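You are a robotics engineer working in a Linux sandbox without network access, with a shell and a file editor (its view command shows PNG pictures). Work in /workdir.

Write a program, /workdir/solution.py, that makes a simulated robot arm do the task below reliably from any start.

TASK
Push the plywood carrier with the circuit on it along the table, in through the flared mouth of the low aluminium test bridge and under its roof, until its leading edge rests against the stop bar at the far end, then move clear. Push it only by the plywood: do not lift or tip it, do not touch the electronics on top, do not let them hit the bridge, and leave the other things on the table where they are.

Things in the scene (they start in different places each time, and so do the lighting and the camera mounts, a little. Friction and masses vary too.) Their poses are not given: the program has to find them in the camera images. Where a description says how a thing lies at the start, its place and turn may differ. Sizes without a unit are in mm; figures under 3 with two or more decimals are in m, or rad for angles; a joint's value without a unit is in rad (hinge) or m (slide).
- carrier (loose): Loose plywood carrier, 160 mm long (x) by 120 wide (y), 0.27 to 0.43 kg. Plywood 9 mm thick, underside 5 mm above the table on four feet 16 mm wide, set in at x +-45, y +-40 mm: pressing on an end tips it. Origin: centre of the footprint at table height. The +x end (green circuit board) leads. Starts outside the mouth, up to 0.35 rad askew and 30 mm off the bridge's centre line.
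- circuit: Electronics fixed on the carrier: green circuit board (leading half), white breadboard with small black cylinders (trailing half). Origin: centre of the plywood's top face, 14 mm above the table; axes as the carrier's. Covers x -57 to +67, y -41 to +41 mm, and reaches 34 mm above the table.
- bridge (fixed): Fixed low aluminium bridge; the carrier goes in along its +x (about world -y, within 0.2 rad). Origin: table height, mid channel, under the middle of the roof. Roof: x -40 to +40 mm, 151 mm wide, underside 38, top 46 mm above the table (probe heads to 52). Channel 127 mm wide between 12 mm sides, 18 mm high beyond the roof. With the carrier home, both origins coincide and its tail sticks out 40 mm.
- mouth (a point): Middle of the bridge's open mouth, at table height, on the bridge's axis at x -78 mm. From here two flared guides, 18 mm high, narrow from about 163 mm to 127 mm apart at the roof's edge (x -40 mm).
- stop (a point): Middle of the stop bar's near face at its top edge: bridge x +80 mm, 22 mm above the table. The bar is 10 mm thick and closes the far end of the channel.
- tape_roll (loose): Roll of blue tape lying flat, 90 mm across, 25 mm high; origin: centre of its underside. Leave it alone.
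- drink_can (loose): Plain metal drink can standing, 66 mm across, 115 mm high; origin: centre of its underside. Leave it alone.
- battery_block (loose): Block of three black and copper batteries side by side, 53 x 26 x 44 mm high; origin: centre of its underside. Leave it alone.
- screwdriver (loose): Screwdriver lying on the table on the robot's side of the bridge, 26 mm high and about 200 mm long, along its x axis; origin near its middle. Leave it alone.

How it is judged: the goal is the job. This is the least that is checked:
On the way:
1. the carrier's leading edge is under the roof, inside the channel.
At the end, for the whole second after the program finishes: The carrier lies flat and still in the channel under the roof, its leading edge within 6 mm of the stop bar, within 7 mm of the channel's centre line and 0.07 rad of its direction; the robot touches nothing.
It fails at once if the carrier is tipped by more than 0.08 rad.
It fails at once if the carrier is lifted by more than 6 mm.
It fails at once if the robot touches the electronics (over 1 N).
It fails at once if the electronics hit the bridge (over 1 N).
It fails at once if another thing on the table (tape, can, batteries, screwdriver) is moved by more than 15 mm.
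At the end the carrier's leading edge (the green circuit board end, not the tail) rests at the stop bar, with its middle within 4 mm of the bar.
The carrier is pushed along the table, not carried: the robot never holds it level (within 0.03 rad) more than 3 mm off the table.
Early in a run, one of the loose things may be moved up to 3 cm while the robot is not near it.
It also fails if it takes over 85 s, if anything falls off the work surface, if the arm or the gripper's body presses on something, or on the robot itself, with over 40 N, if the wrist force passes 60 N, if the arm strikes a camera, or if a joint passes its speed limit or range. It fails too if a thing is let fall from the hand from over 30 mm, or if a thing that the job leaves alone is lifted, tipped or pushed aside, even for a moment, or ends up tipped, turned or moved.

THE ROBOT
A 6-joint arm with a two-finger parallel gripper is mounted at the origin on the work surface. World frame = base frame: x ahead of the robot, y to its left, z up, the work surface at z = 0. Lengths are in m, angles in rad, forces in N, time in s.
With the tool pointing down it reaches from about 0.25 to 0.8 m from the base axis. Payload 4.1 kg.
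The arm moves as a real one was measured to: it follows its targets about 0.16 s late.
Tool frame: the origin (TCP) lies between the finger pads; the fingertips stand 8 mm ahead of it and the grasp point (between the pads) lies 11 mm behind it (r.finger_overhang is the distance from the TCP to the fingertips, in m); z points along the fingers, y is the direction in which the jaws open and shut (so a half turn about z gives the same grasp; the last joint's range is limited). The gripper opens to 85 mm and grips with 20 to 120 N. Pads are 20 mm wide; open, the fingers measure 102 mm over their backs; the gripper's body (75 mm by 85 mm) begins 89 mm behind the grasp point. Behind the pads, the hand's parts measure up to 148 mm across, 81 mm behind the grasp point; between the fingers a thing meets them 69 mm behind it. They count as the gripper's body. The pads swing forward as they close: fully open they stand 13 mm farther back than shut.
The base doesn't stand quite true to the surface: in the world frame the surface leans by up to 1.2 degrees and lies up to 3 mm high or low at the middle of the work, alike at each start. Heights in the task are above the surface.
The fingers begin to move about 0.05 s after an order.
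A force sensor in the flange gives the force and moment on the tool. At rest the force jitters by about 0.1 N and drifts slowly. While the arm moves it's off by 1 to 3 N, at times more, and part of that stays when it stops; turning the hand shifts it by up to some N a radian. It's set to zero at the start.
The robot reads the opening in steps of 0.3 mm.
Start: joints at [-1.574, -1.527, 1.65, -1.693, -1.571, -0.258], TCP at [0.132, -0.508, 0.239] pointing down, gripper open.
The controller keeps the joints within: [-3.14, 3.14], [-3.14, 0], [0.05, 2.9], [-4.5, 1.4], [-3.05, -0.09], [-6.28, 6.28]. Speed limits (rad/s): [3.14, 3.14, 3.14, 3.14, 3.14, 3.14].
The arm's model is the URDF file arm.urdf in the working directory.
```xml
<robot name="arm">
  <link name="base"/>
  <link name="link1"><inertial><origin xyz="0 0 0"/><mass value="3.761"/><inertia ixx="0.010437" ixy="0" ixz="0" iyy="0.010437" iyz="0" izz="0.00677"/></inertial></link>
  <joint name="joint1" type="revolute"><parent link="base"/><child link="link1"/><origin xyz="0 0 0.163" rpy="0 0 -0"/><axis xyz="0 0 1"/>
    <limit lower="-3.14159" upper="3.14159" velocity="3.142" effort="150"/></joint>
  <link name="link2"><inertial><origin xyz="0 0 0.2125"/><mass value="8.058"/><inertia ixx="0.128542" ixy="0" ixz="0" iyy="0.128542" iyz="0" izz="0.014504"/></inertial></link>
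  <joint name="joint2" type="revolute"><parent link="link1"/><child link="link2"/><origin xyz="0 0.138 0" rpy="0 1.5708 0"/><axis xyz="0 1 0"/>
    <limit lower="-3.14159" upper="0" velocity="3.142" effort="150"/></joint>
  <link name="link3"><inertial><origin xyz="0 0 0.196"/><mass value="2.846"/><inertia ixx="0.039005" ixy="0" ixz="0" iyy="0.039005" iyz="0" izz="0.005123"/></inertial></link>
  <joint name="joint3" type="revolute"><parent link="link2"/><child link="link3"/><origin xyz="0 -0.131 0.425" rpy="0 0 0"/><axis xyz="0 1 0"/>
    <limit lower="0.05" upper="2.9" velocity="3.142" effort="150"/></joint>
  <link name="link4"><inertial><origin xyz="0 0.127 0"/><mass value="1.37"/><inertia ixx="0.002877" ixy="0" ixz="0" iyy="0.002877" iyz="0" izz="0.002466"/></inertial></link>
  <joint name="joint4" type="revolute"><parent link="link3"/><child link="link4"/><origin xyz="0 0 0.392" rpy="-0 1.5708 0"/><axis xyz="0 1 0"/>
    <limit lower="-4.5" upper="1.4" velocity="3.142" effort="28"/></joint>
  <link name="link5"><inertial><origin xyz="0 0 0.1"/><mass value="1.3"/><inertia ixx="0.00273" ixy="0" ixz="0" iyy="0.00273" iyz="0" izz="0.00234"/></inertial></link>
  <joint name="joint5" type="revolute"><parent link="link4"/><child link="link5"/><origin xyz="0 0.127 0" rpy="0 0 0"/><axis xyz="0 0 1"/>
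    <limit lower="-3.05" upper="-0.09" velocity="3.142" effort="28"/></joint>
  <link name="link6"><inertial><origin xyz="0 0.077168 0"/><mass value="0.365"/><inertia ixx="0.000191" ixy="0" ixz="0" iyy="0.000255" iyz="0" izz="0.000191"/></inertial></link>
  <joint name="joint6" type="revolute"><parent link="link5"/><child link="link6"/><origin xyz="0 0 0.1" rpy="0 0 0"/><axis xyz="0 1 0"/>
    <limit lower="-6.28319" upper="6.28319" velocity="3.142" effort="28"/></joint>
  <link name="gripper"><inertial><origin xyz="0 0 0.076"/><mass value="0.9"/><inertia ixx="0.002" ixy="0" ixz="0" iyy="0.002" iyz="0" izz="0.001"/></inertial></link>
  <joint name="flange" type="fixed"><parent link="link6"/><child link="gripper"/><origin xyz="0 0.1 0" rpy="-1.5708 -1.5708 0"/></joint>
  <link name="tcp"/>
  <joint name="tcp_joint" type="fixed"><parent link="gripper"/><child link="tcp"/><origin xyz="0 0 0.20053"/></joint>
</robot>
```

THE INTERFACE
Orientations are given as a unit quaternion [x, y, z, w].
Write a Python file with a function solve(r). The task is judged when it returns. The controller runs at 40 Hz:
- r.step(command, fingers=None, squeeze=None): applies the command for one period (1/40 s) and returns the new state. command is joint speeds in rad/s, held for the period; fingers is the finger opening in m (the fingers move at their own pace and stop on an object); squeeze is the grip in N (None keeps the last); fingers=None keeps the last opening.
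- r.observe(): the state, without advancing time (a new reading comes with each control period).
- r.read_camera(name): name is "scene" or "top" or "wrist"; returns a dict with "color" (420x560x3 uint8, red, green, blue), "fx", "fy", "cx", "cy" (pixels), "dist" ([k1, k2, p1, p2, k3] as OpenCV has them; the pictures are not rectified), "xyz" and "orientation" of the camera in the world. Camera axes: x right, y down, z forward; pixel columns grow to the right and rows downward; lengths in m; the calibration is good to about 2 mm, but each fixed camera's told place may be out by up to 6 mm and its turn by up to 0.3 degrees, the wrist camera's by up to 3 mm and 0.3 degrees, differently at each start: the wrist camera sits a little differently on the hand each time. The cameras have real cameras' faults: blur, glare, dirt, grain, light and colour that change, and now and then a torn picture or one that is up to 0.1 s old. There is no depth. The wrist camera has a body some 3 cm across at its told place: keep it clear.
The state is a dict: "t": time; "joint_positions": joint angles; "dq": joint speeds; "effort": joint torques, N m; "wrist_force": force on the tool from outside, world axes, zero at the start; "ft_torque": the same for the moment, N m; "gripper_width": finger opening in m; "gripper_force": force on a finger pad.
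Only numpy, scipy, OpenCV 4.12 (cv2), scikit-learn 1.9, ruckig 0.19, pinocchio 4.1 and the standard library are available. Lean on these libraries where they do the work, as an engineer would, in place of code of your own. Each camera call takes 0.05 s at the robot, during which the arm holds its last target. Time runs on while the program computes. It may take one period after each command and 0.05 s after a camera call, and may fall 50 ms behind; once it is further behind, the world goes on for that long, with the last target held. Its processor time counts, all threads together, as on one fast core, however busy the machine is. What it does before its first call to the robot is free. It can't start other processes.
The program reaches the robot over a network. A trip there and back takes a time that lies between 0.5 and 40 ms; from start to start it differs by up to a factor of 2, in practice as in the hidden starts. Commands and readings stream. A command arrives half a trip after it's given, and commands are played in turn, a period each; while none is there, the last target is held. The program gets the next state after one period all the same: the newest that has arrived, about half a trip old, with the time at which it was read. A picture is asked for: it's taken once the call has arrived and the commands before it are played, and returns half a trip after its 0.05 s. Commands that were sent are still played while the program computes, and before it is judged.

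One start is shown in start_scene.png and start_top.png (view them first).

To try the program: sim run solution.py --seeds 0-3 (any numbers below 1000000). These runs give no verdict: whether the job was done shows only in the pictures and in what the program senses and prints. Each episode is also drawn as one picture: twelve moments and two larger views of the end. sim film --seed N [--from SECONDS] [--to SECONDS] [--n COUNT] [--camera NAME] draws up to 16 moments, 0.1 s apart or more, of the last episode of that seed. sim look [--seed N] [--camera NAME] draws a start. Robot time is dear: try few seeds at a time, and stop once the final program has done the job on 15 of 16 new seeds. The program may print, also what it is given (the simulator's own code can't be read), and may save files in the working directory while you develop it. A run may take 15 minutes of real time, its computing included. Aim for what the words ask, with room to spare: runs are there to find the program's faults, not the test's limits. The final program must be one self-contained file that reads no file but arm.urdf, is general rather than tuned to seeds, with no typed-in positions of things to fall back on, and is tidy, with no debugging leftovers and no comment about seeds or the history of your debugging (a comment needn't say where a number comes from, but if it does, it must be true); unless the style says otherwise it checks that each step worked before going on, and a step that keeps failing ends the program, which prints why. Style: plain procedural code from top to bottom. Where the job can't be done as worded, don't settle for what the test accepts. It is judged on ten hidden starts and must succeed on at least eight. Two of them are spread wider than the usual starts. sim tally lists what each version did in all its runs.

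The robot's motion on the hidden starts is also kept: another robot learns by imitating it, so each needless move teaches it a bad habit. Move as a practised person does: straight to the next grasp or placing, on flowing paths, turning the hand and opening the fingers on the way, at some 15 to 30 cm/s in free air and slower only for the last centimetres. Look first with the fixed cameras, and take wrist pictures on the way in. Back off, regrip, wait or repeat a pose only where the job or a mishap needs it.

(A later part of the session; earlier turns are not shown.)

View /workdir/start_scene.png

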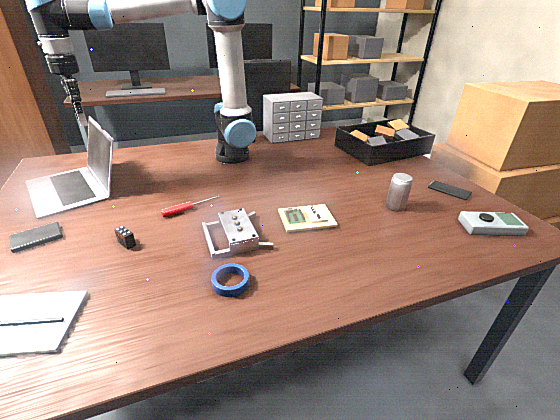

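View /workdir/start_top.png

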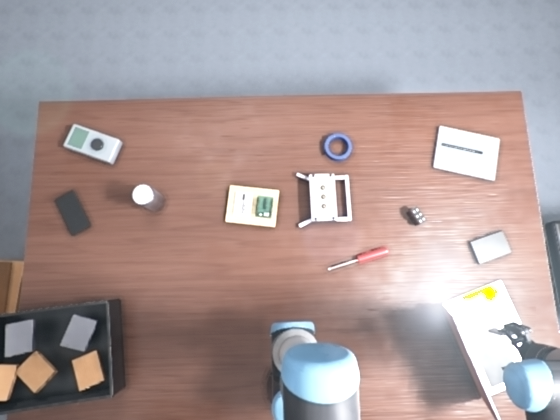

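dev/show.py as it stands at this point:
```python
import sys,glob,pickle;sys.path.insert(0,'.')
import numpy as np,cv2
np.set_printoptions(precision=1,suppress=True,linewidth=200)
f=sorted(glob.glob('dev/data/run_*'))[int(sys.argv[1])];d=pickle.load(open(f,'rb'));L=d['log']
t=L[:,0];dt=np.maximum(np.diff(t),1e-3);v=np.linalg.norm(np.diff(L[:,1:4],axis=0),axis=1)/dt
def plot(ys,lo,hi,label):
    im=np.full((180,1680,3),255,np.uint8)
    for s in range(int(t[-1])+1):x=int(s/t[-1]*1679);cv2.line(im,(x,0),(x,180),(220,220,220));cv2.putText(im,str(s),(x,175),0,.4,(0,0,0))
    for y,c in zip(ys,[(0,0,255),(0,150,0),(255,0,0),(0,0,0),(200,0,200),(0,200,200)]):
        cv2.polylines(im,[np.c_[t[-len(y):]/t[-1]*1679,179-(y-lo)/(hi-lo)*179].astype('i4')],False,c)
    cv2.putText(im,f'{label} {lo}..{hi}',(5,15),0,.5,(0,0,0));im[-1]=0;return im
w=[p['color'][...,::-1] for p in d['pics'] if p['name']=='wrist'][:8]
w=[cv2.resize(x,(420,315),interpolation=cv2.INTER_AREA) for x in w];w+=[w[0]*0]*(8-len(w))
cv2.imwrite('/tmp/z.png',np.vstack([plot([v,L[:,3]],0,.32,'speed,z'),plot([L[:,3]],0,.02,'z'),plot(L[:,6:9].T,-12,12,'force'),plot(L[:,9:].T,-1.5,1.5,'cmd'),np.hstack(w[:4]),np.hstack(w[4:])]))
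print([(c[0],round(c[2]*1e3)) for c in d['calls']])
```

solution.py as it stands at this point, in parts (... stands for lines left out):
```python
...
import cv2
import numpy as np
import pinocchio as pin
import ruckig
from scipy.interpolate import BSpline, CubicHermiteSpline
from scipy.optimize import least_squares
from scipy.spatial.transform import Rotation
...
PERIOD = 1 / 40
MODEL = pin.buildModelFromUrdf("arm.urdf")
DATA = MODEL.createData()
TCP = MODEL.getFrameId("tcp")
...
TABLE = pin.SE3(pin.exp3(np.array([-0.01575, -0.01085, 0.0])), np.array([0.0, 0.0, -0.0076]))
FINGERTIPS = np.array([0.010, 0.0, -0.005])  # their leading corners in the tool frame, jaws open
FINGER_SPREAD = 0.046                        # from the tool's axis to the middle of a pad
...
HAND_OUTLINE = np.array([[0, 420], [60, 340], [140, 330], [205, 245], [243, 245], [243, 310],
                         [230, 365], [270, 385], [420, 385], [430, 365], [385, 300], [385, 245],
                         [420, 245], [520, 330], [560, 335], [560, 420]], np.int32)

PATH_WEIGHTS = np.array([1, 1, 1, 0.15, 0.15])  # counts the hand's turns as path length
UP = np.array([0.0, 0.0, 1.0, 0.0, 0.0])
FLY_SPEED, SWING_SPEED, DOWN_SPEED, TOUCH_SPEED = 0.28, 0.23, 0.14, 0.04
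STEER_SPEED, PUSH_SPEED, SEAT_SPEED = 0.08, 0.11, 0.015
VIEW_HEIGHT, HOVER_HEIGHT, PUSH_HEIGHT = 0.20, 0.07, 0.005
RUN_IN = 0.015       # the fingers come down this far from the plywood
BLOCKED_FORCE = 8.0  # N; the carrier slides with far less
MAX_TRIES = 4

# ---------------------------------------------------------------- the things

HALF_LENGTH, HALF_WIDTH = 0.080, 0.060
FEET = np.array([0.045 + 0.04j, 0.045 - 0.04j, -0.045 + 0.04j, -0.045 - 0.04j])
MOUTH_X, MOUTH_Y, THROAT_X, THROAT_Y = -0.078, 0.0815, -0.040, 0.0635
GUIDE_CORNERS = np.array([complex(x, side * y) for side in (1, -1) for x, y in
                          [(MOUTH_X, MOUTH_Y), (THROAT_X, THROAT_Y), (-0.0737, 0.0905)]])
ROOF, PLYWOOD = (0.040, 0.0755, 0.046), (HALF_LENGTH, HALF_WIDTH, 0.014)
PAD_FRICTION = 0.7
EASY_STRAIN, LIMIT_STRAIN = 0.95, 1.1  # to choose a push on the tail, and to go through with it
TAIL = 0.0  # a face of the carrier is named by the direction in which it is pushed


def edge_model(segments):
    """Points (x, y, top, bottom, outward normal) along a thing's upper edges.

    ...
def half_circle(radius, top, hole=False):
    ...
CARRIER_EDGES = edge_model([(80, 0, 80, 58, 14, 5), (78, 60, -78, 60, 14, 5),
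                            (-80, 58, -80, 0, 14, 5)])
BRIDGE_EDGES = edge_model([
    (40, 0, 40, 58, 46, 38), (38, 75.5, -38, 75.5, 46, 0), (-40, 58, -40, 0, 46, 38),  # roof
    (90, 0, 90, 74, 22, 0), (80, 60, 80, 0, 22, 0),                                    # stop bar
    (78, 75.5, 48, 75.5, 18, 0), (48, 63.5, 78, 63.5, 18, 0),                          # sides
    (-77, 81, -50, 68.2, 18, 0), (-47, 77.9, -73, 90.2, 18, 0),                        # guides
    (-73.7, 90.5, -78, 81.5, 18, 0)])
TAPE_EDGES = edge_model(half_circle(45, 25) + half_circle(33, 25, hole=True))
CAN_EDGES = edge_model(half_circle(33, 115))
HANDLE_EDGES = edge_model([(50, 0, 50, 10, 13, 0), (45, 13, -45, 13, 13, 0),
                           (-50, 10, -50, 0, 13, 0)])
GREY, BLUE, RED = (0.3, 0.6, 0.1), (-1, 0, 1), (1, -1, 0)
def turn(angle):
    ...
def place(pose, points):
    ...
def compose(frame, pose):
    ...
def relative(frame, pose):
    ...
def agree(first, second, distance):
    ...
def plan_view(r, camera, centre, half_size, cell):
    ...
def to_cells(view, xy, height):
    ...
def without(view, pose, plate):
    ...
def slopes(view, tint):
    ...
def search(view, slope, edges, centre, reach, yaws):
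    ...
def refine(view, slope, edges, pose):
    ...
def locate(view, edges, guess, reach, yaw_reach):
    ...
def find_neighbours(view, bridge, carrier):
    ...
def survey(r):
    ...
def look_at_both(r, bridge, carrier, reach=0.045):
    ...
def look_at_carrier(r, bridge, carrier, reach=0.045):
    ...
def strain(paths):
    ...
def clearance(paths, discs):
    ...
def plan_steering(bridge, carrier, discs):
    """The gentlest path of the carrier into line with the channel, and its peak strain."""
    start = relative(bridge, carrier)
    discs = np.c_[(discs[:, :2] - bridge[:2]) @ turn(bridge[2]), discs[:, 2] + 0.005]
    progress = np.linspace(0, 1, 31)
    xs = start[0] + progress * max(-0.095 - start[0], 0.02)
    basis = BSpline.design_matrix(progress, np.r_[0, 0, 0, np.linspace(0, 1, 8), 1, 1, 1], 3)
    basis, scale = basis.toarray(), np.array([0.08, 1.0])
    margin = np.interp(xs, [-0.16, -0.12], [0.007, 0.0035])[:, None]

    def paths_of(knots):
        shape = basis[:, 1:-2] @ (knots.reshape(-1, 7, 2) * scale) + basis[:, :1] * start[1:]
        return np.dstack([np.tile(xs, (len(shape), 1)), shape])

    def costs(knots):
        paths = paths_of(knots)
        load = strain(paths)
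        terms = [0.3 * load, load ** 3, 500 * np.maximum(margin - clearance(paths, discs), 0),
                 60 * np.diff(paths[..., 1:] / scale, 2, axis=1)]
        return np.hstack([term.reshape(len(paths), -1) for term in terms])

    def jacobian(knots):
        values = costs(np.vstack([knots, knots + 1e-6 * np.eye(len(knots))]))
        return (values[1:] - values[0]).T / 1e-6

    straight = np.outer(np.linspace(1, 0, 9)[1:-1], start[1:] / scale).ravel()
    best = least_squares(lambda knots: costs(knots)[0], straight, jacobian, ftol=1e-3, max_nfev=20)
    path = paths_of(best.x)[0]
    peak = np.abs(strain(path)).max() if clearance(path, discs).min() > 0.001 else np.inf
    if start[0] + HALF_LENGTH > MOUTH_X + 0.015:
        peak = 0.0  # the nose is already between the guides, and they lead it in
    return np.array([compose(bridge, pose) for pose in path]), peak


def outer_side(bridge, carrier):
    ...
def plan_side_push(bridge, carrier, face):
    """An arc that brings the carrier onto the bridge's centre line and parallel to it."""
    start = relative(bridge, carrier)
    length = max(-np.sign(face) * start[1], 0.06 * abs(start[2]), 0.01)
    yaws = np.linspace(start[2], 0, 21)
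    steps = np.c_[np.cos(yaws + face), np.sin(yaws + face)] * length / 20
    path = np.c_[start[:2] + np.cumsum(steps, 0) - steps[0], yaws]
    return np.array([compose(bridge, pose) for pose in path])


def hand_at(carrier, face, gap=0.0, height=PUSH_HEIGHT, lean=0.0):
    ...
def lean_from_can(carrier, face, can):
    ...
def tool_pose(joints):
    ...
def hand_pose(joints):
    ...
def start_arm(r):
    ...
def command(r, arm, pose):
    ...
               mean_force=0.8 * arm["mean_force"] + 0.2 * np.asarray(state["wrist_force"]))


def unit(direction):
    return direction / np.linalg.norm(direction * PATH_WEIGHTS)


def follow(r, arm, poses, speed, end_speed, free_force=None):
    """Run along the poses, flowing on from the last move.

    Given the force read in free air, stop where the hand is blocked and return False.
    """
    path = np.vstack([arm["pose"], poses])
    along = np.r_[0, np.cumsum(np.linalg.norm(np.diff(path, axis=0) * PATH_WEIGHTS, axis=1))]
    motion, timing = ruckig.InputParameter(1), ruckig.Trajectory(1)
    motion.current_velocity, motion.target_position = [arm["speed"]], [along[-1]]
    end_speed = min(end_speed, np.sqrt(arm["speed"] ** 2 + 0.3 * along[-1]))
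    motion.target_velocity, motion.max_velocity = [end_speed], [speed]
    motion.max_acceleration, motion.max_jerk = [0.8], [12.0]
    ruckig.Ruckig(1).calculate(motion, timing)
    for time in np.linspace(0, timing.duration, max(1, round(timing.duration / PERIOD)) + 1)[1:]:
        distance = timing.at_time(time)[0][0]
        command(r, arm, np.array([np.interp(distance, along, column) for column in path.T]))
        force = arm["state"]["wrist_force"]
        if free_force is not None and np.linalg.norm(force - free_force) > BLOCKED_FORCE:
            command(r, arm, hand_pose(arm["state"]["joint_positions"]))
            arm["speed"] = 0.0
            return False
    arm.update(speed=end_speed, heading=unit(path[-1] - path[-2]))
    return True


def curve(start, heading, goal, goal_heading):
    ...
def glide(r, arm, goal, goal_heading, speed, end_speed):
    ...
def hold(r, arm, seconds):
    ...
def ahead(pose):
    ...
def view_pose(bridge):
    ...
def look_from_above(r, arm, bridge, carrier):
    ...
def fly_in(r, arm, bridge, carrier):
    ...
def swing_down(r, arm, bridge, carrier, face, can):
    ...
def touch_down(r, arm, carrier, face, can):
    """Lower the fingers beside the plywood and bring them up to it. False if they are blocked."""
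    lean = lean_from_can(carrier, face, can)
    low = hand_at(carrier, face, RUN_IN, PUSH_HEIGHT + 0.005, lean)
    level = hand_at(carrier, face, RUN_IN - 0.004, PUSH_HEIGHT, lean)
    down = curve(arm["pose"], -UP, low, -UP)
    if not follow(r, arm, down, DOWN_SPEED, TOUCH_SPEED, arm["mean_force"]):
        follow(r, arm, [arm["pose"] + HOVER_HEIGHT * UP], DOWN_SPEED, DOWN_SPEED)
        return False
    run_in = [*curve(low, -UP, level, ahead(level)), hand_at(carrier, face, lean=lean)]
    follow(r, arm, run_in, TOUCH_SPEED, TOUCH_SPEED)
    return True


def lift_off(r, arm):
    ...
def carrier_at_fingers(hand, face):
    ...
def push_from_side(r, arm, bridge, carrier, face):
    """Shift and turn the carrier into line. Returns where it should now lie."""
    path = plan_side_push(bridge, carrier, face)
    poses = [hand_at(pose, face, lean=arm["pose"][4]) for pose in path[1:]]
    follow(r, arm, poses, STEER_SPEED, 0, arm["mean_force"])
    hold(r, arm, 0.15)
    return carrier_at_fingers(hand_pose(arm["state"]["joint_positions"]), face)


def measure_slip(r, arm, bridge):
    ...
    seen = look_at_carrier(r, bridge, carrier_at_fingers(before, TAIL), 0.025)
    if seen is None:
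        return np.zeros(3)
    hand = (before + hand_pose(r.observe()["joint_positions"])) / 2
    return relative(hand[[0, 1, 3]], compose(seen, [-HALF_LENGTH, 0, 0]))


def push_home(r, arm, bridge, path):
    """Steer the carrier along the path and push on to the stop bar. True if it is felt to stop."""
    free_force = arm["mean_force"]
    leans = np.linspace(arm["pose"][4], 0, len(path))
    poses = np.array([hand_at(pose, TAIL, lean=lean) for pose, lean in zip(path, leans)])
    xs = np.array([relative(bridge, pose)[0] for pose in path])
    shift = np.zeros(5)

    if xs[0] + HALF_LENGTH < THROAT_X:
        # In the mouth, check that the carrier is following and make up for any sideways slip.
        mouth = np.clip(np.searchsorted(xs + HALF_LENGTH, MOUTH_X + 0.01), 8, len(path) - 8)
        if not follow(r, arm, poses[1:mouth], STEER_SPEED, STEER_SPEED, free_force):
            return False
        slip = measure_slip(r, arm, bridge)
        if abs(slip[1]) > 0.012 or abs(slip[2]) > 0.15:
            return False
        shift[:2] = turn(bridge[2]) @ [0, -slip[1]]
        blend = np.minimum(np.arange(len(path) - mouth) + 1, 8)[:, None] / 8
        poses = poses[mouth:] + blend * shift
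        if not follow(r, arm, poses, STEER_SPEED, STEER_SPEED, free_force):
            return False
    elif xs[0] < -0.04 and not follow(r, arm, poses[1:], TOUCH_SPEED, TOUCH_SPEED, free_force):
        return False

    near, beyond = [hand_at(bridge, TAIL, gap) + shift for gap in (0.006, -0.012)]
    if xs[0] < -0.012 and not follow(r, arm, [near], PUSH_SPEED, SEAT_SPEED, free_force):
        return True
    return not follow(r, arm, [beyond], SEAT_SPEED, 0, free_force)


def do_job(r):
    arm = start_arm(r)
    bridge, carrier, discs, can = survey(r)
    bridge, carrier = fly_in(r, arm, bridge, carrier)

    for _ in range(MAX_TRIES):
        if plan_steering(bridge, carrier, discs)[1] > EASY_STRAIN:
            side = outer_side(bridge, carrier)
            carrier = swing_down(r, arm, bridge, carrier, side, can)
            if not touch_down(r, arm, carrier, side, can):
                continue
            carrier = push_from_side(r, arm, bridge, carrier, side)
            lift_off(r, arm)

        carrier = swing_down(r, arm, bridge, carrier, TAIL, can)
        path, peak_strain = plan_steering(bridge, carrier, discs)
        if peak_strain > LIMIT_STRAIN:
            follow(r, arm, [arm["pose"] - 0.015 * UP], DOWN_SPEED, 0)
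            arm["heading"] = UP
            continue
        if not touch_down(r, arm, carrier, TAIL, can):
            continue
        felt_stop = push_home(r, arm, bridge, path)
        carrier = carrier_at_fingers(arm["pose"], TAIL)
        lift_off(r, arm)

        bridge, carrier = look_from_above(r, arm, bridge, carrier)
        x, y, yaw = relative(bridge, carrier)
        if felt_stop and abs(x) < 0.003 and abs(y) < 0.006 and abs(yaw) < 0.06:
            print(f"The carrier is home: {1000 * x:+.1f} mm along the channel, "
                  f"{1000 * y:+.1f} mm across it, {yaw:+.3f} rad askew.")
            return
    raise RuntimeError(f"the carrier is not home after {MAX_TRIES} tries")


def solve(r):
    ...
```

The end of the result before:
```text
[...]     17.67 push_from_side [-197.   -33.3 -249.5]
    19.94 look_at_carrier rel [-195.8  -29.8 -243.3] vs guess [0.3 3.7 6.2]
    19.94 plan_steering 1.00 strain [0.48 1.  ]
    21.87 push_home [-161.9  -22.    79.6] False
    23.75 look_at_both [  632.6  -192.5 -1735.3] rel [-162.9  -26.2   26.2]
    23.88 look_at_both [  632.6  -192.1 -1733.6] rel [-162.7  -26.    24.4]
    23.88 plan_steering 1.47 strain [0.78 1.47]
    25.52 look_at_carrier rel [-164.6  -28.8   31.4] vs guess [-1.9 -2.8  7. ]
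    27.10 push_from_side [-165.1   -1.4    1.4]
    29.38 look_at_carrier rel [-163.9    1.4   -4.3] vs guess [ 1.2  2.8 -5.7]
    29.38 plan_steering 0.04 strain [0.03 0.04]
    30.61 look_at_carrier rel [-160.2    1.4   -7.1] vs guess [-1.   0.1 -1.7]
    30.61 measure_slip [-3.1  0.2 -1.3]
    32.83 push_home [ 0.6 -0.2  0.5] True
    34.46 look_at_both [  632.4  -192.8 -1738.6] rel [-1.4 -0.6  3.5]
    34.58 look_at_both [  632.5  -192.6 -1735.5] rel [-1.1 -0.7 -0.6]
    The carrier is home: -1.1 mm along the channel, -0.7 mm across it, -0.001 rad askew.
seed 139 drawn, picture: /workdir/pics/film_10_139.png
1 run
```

```bash
cd /workdir; python dev/show.py -3 >/dev/null; cp /tmp/z.png /tmp/z3.png; python dev/show.py -1 >/dev/null; python - <<'E'
import pickle,glob,numpy as np
np.set_printoptions(precision=1,suppress=True,linewidth=200)
L=pickle.load(open(sorted(glob.glob('dev/data/run_*'))[-1],'rb'))['log']
for a,b in((16.5,17.7),(20.7,22)):
    for r in L[(L[:,0]>a)&(L[:,0]<b)]:print('%.3f'%r[0],r[1:5]*1e3,r[6:9])
E
```

View /tmp/z.png

View /tmp/z3.png

```text
16.517 [ 549.5   63.9   12.3 -608.3] [-1.6 -1.2 -0. ]
16.542 [ 549.7   63.8   11.  -608.3] [-1.9 -0.7 -0.1]
16.567 [ 549.8   63.7    9.8 -608.3] [-1.3 -1.  -0.4]
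16.592 [ 550.2   63.5    8.7 -608.3] [-1.7 -0.5 -0.3]
16.617 [ 550.6   63.2    7.9 -608.3] [-2.   0.6  0.1]
16.642 [ 551.1   62.9    7.1 -608.3] [-2.1 -0.3 -0.2]
16.667 [ 551.7   62.5    6.5 -608.3] [-1.7 -0.4  0. ]
16.692 [ 552.3   62.     6.1 -608.4] [-2.  -0.6  0.1]
16.717 [ 553.    61.6    5.8 -608.2] [-1.8 -0.4 -0.6]
16.742 [ 553.7   61.     5.5 -608.3] [-1.4 -0.5 -1. ]
16.767 [ 554.5   60.5    5.4 -608.3] [-2.  -0.4 -0.7]
16.792 [ 555.3   60.     5.3 -608.4] [-2.  -0.9 -0.1]
16.817 [ 556.1   59.4    5.2 -608.4] [-1.8 -0.6  0.2]
16.842 [ 556.9   58.9    5.1 -608.3] [-1.9 -0.9  0. ]
16.867 [ 557.7   58.3    5.1 -608.3] [-0.9 -0.7 -0.1]
16.892 [ 558.5   57.7    5.  -608.3] [-1.7 -0.3  0.4]
16.917 [ 559.2   57.2    5.  -607.6] [-2.  -0.3 -0.2]
16.942 [ 560.    56.6    5.  -606.1] [-1.7 -0.2 -0.1]
16.967 [ 560.6   56.     5.  -603.3] [-1.7  0.2 -0.2]
16.992 [ 561.2   55.3    5.  -599.5] [-1.8  0.5 -0.4]
17.017 [ 561.9   54.5    5.  -594.4] [-2.8  1.4  1. ]
17.042 [ 562.4   53.7    4.9 -588.3] [-5.4  1.7  2. ]
17.067 [ 563.    52.9    4.9 -581.4] [-6.2  2.5  3. ]
17.092 [ 563.6   52.     4.9 -573.7] [-6.3  2.2  3.4]
17.117 [ 564.3   50.9    4.9 -565.5] [-5.8  1.8  3. ]
17.142 [ 565.    49.9    4.9 -556.9] [-5.4  2.   3.2]
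17.167 [ 565.7   48.8    4.9 -548. ] [-5.8  2.4  3.1]
17.192 [ 566.5   47.7    4.9 -539. ] [-6.5  2.4  2.6]
17.217 [ 567.3   46.7    4.9 -529.7] [-6.1  2.6  3.5]
17.242 [ 568.1   45.6    4.9 -520.2] [-6.2  2.3  3.9]
17.267 [ 568.9   44.5    4.9 -510.7] [-6.   2.4  4.1]
17.292 [ 569.7   43.5    4.9 -501.1] [-6.6  2.2  3.3]
17.317 [ 570.5   42.4    4.9 -491.5] [-6.5  1.6  3.6]
17.342 [ 571.3   41.3    4.9 -481.9] [-6.7  2.2  3.7]
17.367 [ 572.1   40.2    4.9 -472.1] [-6.8  2.1  4.2]
17.392 [ 572.9   39.1    4.9 -462.5] [-7.4  2.3  4.1]
17.417 [ 573.8   38.1    5.  -452.7] [-7.4  2.2  3.8]
17.442 [ 574.7   37.1    4.9 -442.9] [-7.5  2.   4.3]
17.467 [ 575.5   36.     5.  -433.2] [-7.7  1.7  3.6]
17.492 [ 576.4   35.     4.9 -423.5] [-7.9  2.4  4.1]
17.517 [ 577.3   33.9    4.9 -413.7] [-7.8  2.2  4.7]
17.542 [ 578.1   33.     4.9 -405. ] [-5.  -0.4  2.9]
17.567 [ 578.5   32.6    4.9 -402.3] [-3.2 -1.7  0.8]
17.592 [ 578.4   32.7    4.9 -404. ] [-1.8 -1.6  0. ]
17.617 [ 578.1   33.     4.9 -407.1] [-2.4 -1.6  0.2]
17.642 [ 577.8   33.4    4.9 -410.3] [-2.1 -1.1  0.3]
17.667 [ 577.5   33.8    4.9 -413.2] [-2.3 -1.  -0.2]
17.692 [ 577.2   34.1    4.9 -415.4] [-2.3 -1.1  0.1]
20.717 [  672.     92.6     6.4 -1977.7] [ 1.9  0.9 -0.3]
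20.742 [  671.7    91.9     6.  -1977.6] [ 1.6  0.1 -0.3]
20.767 [  671.4    91.1     5.7 -1977.7] [ 1.6  0.3 -0.4]
20.792 [  671.1    90.3     5.5 -1977.7] [ 1.7  0.4 -0. ]
20.817 [  670.7    89.4     5.4 -1977.7] [ 1.8  0.4 -0.4]
20.842 [  670.3    88.6     5.2 -1977.7] [2.  0.8 0. ]
20.867 [  670.     87.7     5.1 -1977.7] [1.8 0.3 0.7]
20.892 [  669.7    86.8     5.1 -1977.7] [1.8 0.1 0.3]
20.917 [  669.3    85.9     5.  -1977.7] [1.6 0.2 0.7]
20.942 [  668.9    85.      5.  -1977.7] [2.2 0.1 0.2]
20.967 [  668.5    84.2     5.  -1977. ] [ 1.3  0.4 -0.4]
20.992 [  668.1    83.3     5.  -1975.3] [ 1.3  0.2 -0. ]
21.017 [  667.6    82.7     5.  -1972.4] [ 2.  -0.1 -0.2]
21.042 [  667.1    82.      5.  -1968.1] [ 2.4 -0.  -0.3]
21.067 [  666.5    81.3     5.  -1962.5] [ 2.6  0.5 -0.3]
21.092 [  665.8    80.7     5.  -1955.8] [ 2.5  2.7 -0.9]
21.117 [  665.1    80.2     5.  -1948. ] [ 2.2  2.5 -1. ]
21.142 [  664.3    79.5     5.  -1939.5] [ 2.2  2.5 -0.7]
21.167 [  663.5    78.9     4.9 -1930.5] [ 2.4  2.7 -0. ]
21.192 [  662.7    78.2     5.  -1920.9] [2.6 3.3 0.1]
21.217 [  661.9    77.5     5.  -1911.1] [2.6 2.3 0.2]
21.242 [  661.     76.8     5.  -1901.1] [2.7 2.5 0.4]
21.267 [  660.2    76.      5.  -1890.8] [2.3 2.5 0.3]
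21.292 [  659.3    75.3     5.  -1880.4] [2.3 2.7 0.6]
21.317 [  658.5    74.5     5.  -1870. ] [1.8 2.5 0.1]
21.342 [  657.7    73.7     5.  -1859.5] [1.7 3.1 0.2]
21.367 [  656.9    72.9     5.  -1848.9] [1.3 2.8 0.4]
21.392 [  656.     72.1     5.  -1838.2] [1.6 2.9 0.3]
21.417 [  655.3    71.2     5.  -1827.6] [1.9 2.7 0.5]
21.442 [  654.5    70.3     5.  -1817.1] [ 2.4  2.7 -0. ]
21.467 [  653.7    69.4     5.  -1806.5] [ 2.   3.2 -0.7]
21.492 [  653.     68.5     5.  -1795.9] [ 1.7  3.8 -0.1]
21.517 [  652.2    67.5     5.  -1785.3] [0.8 3.2 0.1]
21.542 [  651.5    66.6     5.  -1774.8] [1.9 2.9 0.1]
21.567 [  650.9    65.6     5.1 -1764.3] [2.  3.2 0.4]
21.592 [  650.1    64.6     5.  -1753.8] [1.9 3.7 1.2]
21.617 [  649.5    63.6     5.  -1743.4] [1.1 3.3 0.9]
21.642 [  648.8    62.5     5.  -1733.1] [1.9 3.8 1.6]
21.667 [  648.3    61.4     5.1 -1722.9] [1.7 3.2 0.4]
21.692 [  647.7    60.3     5.  -1712.6] [1.5 4.3 1.2]
21.717 [  647.1    59.2     5.  -1702.6] [1.5 4.5 0.9]
21.742 [  646.5    58.      5.1 -1692.6] [0.9 4.3 1. ]
21.767 [  646.     56.8     5.  -1682.8] [0.8 4.  1.6]
21.792 [  645.5    55.5     5.  -1673.2] [0.3 3.5 1.4]
21.817 [  645.     54.2     5.  -1663.9] [0.7 3.7 1.6]
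21.842 [  644.6    52.9     5.  -1654.9] [ 2.7 13.7  1.3]
21.867 [  644.4    52.5     5.1 -1646.4] [ 5.9 27.5  0.2]
21.892 [  644.5    52.4     5.2 -1639.1] [ 7.6 34.1 -0.4]
21.917 [  644.4    52.6     5.2 -1637. ] [ 7.  29.3 -0.6]
21.942 [  644.4    52.9     5.2 -1638.3] [ 5.9 23.3 -0.5]
21.967 [  644.4    53.1     5.2 -1640.8] [ 5.  17.2 -0.6]
21.992 [  644.5    53.2     5.2 -1643.4] [ 3.9 12.   0.3]
```

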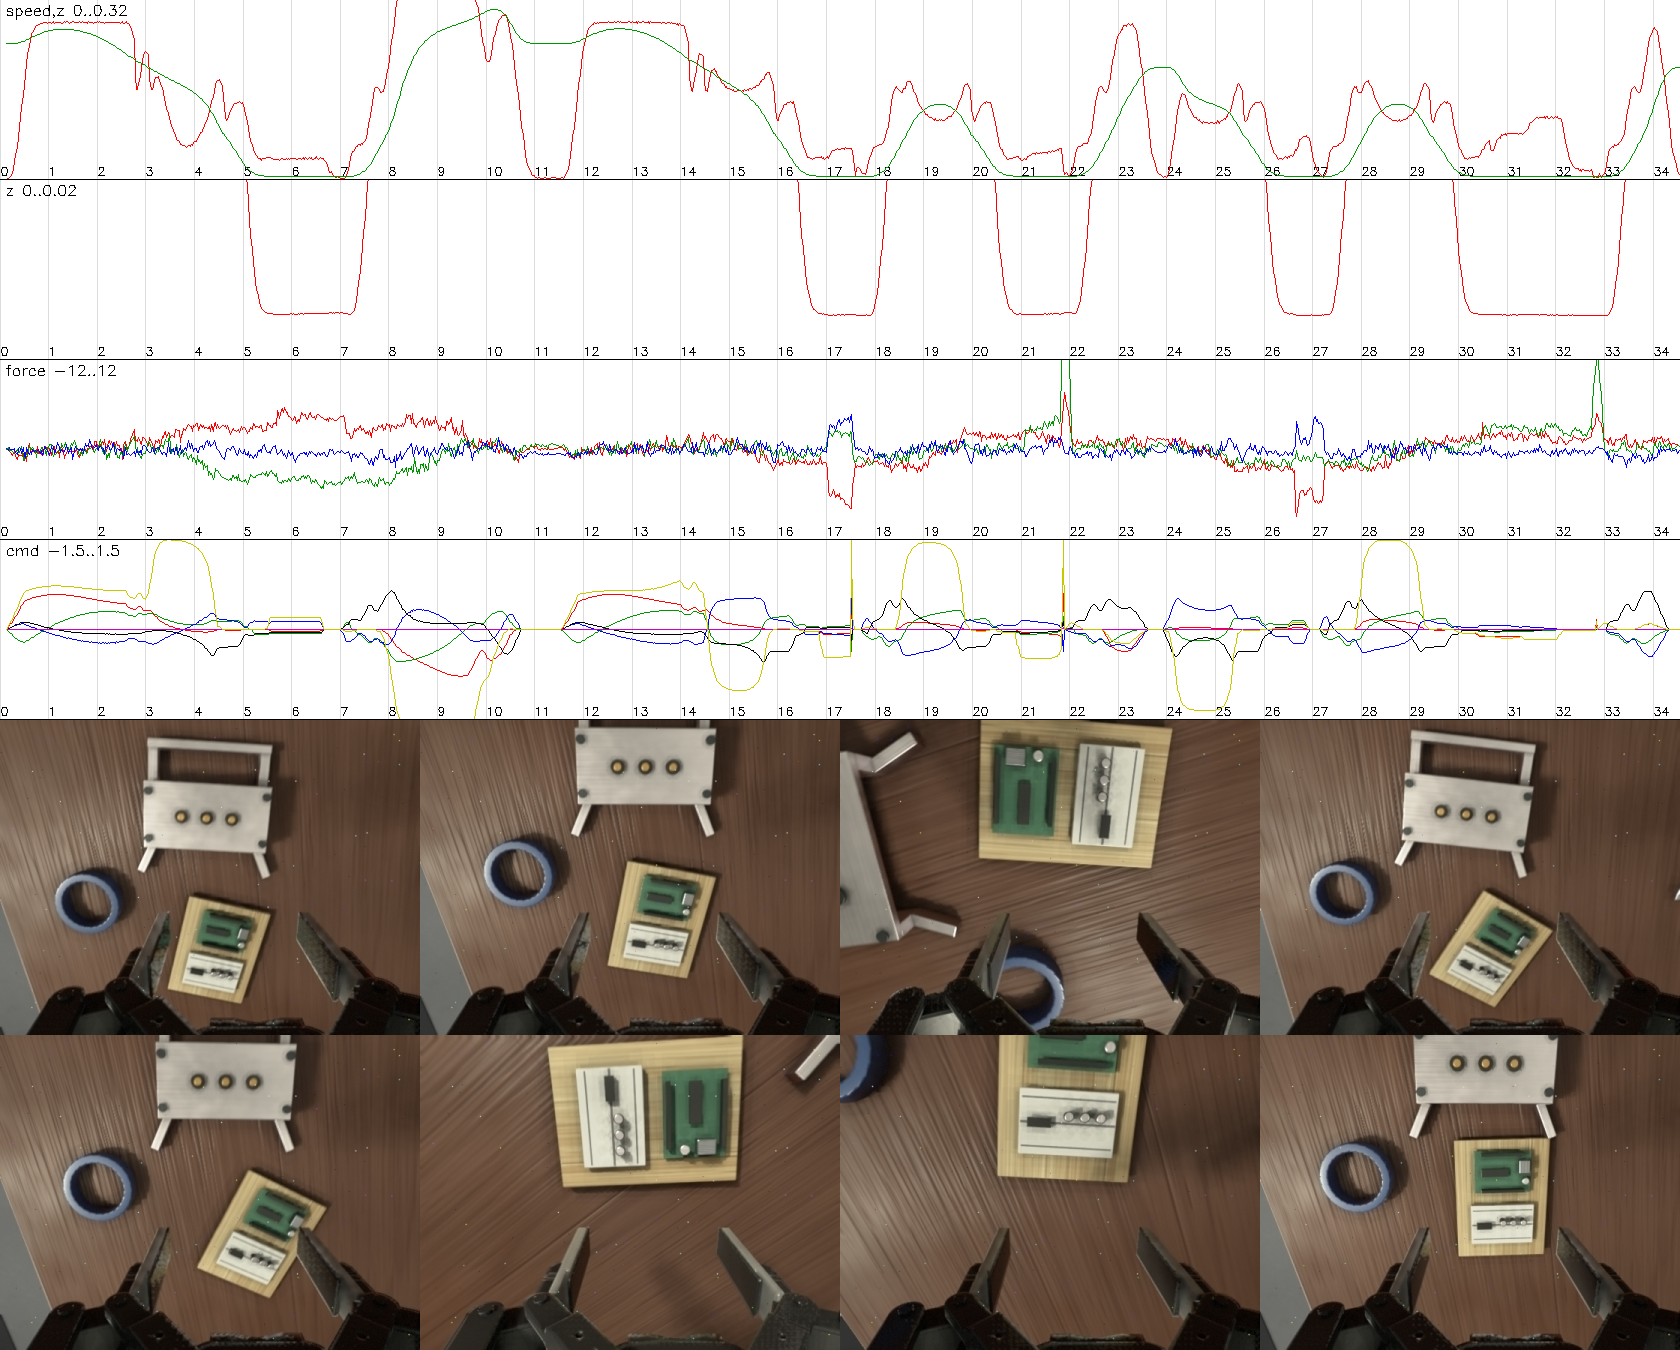

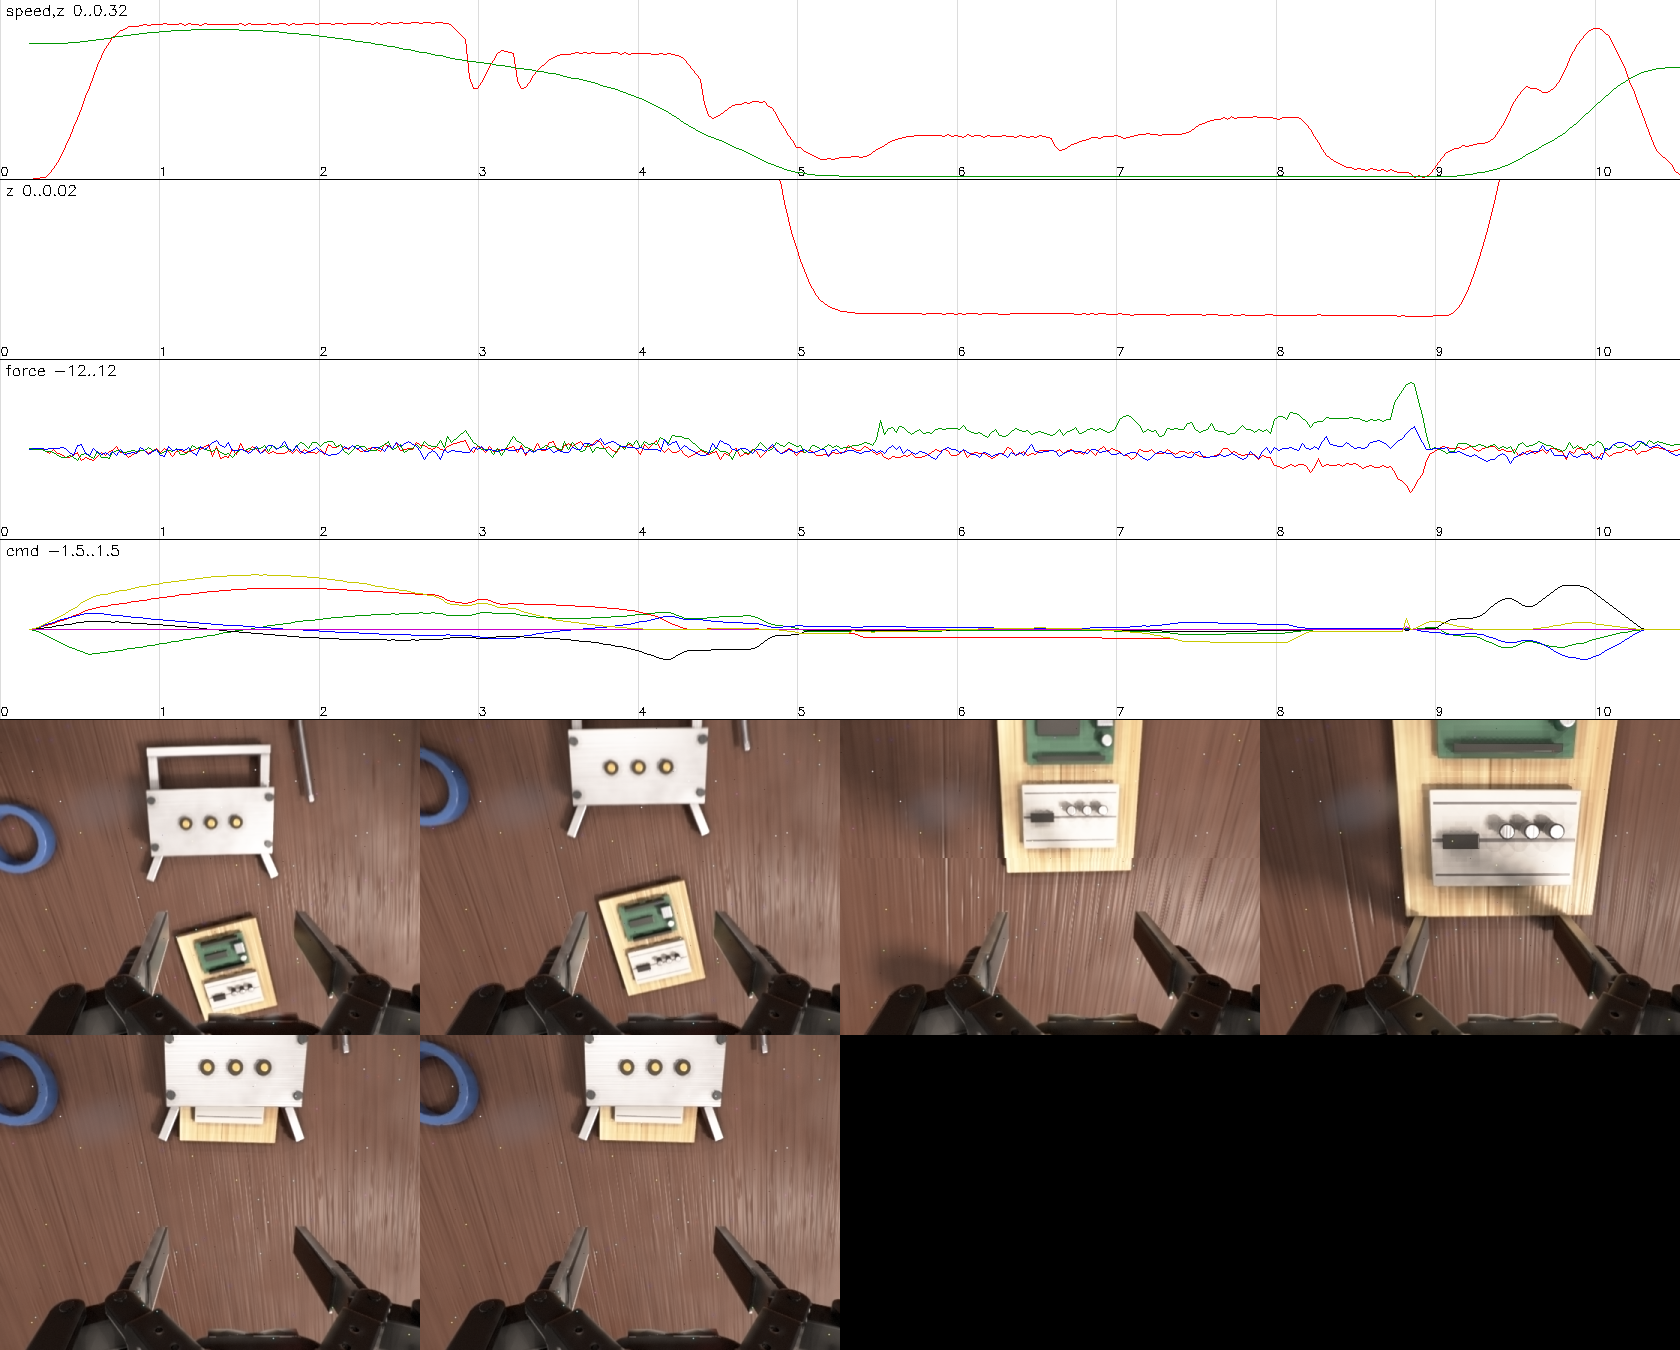

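```bash
cd /workdir; python - <<'E'
s=open('solution.py').read()
def rep(a,b):
    global s
    assert s.count(a)==1,a
    s=s.replace(a,b)
rep('''RUN_IN = 0.015       # the fingers come down this far from the plywood
BLOCKED_FORCE = 8.0  # N; the carrier slides with far less
''','''RUN_IN = 0.015  # the fingers come down this far from the plywood
# Rises in the wrist force, in N, that mean the hand has met something that does not give way.
TOUCH_FORCE, TAIL_PUSH_FORCE, SIDE_PUSH_FORCE = 7.0, 10.0, 15.0
''')
rep("= 0.95, 1.1  #","= 0.8, 0.95  #")
rep("[0.007, 0.0035]","[0.008, 0.0035]")
rep('''end_speed, free_force=None):
    """Run along the poses, flowing on from the last move.

    Given the force read in free air, stop where the hand is blocked and return False.
    """
''','''end_speed, max_force=np.inf, free_force=None):
    """Run along the poses, flowing on from the last move.

    If the wrist force departs by more than max_force from free_force (by default, from what it
    has lately been), stop there and return False.
    """
    if free_force is None:
        free_force = arm["mean_force"]
''')
rep('''        force = arm["state"]["wrist_force"]
        if free_force is not None and np.linalg.norm(force - free_force) > BLOCKED_FORCE:
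''','''        if np.linalg.norm(arm["state"]["wrist_force"] - free_force) > max_force:
''')
rep('DOWN_SPEED, TOUCH_SPEED, arm["mean_force"])','DOWN_SPEED, TOUCH_SPEED, TOUCH_FORCE)')
rep('STEER_SPEED, 0, arm["mean_force"])','STEER_SPEED, 0, SIDE_PUSH_FORCE)')
rep('''    """An arc that brings the carrier onto the bridge's centre line and parallel to it."""''',
'''    """An arc that brings the carrier onto the centre line, parallel and clear of the guides."""''')
rep('''steps[0], yaws]
''','''steps[0], yaws]
    too_near = path[-1, 0] + HALF_LENGTH - (MOUTH_X - 0.02)
    path[:, 0] -= np.linspace(0, np.clip(too_near, 0, 0.4 * length), len(path))
''')
a=s.index('def push_home');b=s.index('def do_job')
s=s[:a]+'''def steer_in(r, arm, bridge, path, free_force):
    """Push the carrier along the path, checking in the mouth that it follows the fingers.

    Returns its sideways slip, which is made up for, or None if it is stuck or does not follow.
    """
    leans = np.linspace(arm["pose"][4], 0, len(path))
    poses = np.array([hand_at(pose, TAIL, lean=lean) for pose, lean in zip(path, leans)])
    noses = [relative(bridge, pose)[0] + HALF_LENGTH for pose in path]
    mouth = np.clip(np.searchsorted(noses, MOUTH_X + 0.01), 8, len(path) - 8)
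    if not follow(r, arm, poses[1:mouth], STEER_SPEED, STEER_SPEED, TAIL_PUSH_FORCE, free_force):
        return None
    _, slip, twist = measure_slip(r, arm, bridge)
    if abs(slip) > 0.012 or abs(twist) > 0.15:
        return None
    blend = np.minimum(np.arange(1, len(path) - mouth + 1) / 8, 1)
    poses[mouth:, :2] += np.outer(blend, turn(bridge[2]) @ [0, -slip])
    if not follow(r, arm, poses[mouth:], STEER_SPEED, STEER_SPEED, TAIL_PUSH_FORCE, free_force):
        return None
    return slip


def push_home(r, arm, bridge, path):
    """Steer the carrier into the channel and on to the stop bar. True if it is felt to stop."""
    free_force, start_x, slip = arm["mean_force"], relative(bridge, path[0])[0], 0.0
    if start_x + HALF_LENGTH < THROAT_X:
        slip = steer_in(r, arm, bridge, path, free_force)
        if slip is None:
            return False
    near, beyond = [hand_at(compose(bridge, [x, -slip, 0]), TAIL) for x in (-0.006, 0.012)]
    if start_x < -0.012:
        if not follow(r, arm, [near], PUSH_SPEED, SEAT_SPEED, TAIL_PUSH_FORCE, free_force):
            return True
    return not follow(r, arm, [beyond], SEAT_SPEED, 0, TOUCH_FORCE)


'''+s[b:]
open('solution.py','w').write(s)
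E
(cat solution.py dev/wrap.py dev/f_bias.py; echo "_BIAS=np.array([0,.018,0])") > dev/fa.py
(cat solution.py dev/wrap.py dev/f_bias.py; echo "_BIAS=np.array([0,-.028,0])") > dev/fb.py
(cat solution.py dev/wrap.py dev/f_wide.py; echo "_GOAL=np.array([0,-.058,-.45])") > dev/fc.py
sim run dev/fa.py --seeds 10; sim run dev/fb.py --seeds 12; sim run dev/fc.py --seeds 139
```

```text
seed 10: ran (15.73 s, 0.06 s of it while the program computed)
  peaks (forces smoothed over 0.04 s; joint_speed as a share of its limit): {'wrist_N': 15.23, 'joint_speed': 0.29}
  printed:
    0.11 survey [  487.5   -35.1 -1719.2] rel [-234.3  -22.8  242.9] discs 9 can [-236.1  107.5]
    2.84 look_at_both [  493.6   -32.8 -1704. ] rel [-231.2  -22.1  240.8]
    3.14 look_at_both [  494.2   -32.3 -1703.1] rel [-230.3  -21.6  239.3]
    INJECT bridge bias [0.    0.018 0.   ]
    3.14 plan_steering 0.24 strain [0.24 0.24]
    4.32 look_at_carrier rel [-234.3  -39.2  239.3] vs guess [-3.5  1.1 -0.5]
    4.32 plan_steering 0.23 strain [0.23 0.22]
    6.52 look_at_carrier rel [-162.2  -12.9  139.4] vs guess [-1.2 -0.5  2.3]
    6.52 measure_slip [-2.9 -1.3  6.6]
    7.74 push_home [-66.5   0.9   0.1] True
    9.40 look_at_both [  493.7   -34.5 -1707.9] rel [ -58.7    5.2 -114.9]
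    9.53 look_at_both [  493.7   -34.4 -1706.9] rel [ -58.7    5.2 -116.6]
    9.53 plan_steering 0.00 strain [0.66 0.56]
    10.38 look_at_carrier rel [ -58.6    5.1 -117.1] vs guess [ 0.1 -0.1 -0.5]
    10.38 plan_steering 0.00 strain [0.65 0.63]
    12.68 push_home [1.2 0.  0.4] True
    14.31 look_at_both [  493.6   -35.1 -1713.4] rel [-1.2  0.8  9.7]
    14.43 look_at_both [  493.7   -34.8 -1711.1] rel [-0.9  0.7  5.5]
    The carrier is home: -0.9 mm along the channel, +0.7 mm across it, +0.006 rad askew.
seed 10 drawn, picture: /workdir/pics/film_11_10.png
1 run
seed 12: ran (20.64 s, 0.15 s of it while the program computed)
  peaks (forces smoothed over 0.04 s; joint_speed as a share of its limit): {'wrist_N': 37.12, 'joint_speed': 0.47}
  printed:
    0.20 survey [  445.9     9.4 -1701.4] rel [-244.3  -15.5 -269.9] discs 8 can [-197.1   68.1]
    2.95 look_at_both [  448.9     5.6 -1696.2] rel [-241.5  -17.9 -264.9]
    3.26 look_at_both [  448.9     5.4 -1696. ] rel [-244.2  -16.6 -268. ]
    INJECT bridge bias [ 0.    -0.028  0.   ]
    3.26 plan_steering 0.28 strain [0.11 0.28]
    4.43 look_at_carrier rel [-244.4   11.5 -271.3] vs guess [-0.3 -0.  -3.4]
    4.43 plan_steering 0.28 strain [0.11 0.28]
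    6.76 look_at_carrier rel [-160.3    0.6  -49.4] vs guess [ 1.1 -0.6 -2.8]
    6.76 measure_slip [-0.7 -0.1 -5.9]
    6.81 push_home [-157.2    1.3  -37.7] False
    8.66 look_at_both [  448.7     3.9 -1694. ] rel [-158.1  -26.9  -47.7]
    8.78 look_at_both [  448.7     4.  -1694.5] rel [-158.5  -26.8  -50.6]
    8.78 plan_steering inf strain [0.81 1.68]
    10.36 look_at_carrier rel [-162.6  -28.4  -42.8] vs guess [-4.  -1.8  7.9]
    11.96 push_from_side [-172.8   -1.2   -1.7]
    14.24 look_at_carrier rel [-169.2    1.7   -7.5] vs guess [ 3.6  2.9 -5.8]
    14.24 plan_steering 0.03 strain [0.03 0.03]
    15.52 look_at_carrier rel [-159.9    0.7  -10.8] vs guess [ 1.1 -0.7 -2.2]
    15.52 measure_slip [-0.8 -0.5 -2. ]
    17.59 push_home [-1.5  0.6  0.2] True
    19.22 look_at_both [  448.4     3.7 -1696.2] rel [-0.9  0.7  0.7]
    19.34 look_at_both [  448.5     4.1 -1694.5] rel [-0.5  0.8 -0.9]
    The carrier is home: -0.5 mm along the channel, +0.8 mm across it, -0.001 rad askew.
seed 12 drawn, picture: /workdir/pics/film_12_12.png
1 run
seed 139: ran (27.65 s, 0.3 s of it while the program computed)
  peaks (forces smoothed over 0.04 s; joint_speed as a share of its limit): {'wrist_N': 10.79, 'joint_speed': 0.68}
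  printed:
    0.21 survey [  634.7  -194.9 -1741.1] rel [-202.8  -24.8 -186. ] discs 1 can None
    2.84 look_at_both [  633.   -190.  -1734.1] rel [-201.7  -26.  -186.9]
    3.14 look_at_both [  633.4  -190.1 -1733.2] rel [-201.   -25.1 -189.2]
    4.67 look_at_carrier rel [-198.8  -24.9 -194.8] vs guess [ 2.1  0.5 -6.1]
    ---- setup done
    11.63 survey [  634.7  -194.9 -1740.6] rel [-203.1  -54.9 -444.6] discs 1 can None
    INJECT carrier 3cm off
    14.27 look_at_both [  633.2  -189.7 -1734.3] rel [-201.9  -57.1 -442.7]
    14.57 look_at_both [  633.2  -190.5 -1735. ] rel [-202.4  -55.9 -444. ]
    14.57 plan_steering inf strain [1.39 1.77]
    16.02 look_at_carrier rel [-204.7  -56.4 -446. ] vs guess [-2.2 -1.8 -1.6]
    18.37 push_from_side [-192.9   -2.7   -5.6]
    20.64 look_at_carrier rel [-192.7   -0.2   -7.8] vs guess [ 0.2  2.5 -2.2]
    20.64 plan_steering 0.02 strain [0.01 0.02]
    22.20 look_at_carrier rel [-163.7   -0.1   -2.5] vs guess [-1.   0.1 -0.9]
    22.20 measure_slip [-3.4  0.2 -1.2]
    24.60 push_home [ 2.7 -0.2  0.4] True
    26.23 look_at_both [  632.4  -192.7 -1738.9] rel [-1.3 -0.3  3.2]
    26.35 look_at_both [  632.5  -192.8 -1736.3] rel [-1.3 -0.5 -1. ]
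    The carrier is home: -1.3 mm along the channel, -0.5 mm across it, -0.001 rad askew.
seed 139 drawn, picture: /workdir/pics/film_13_139.png
1 run
```

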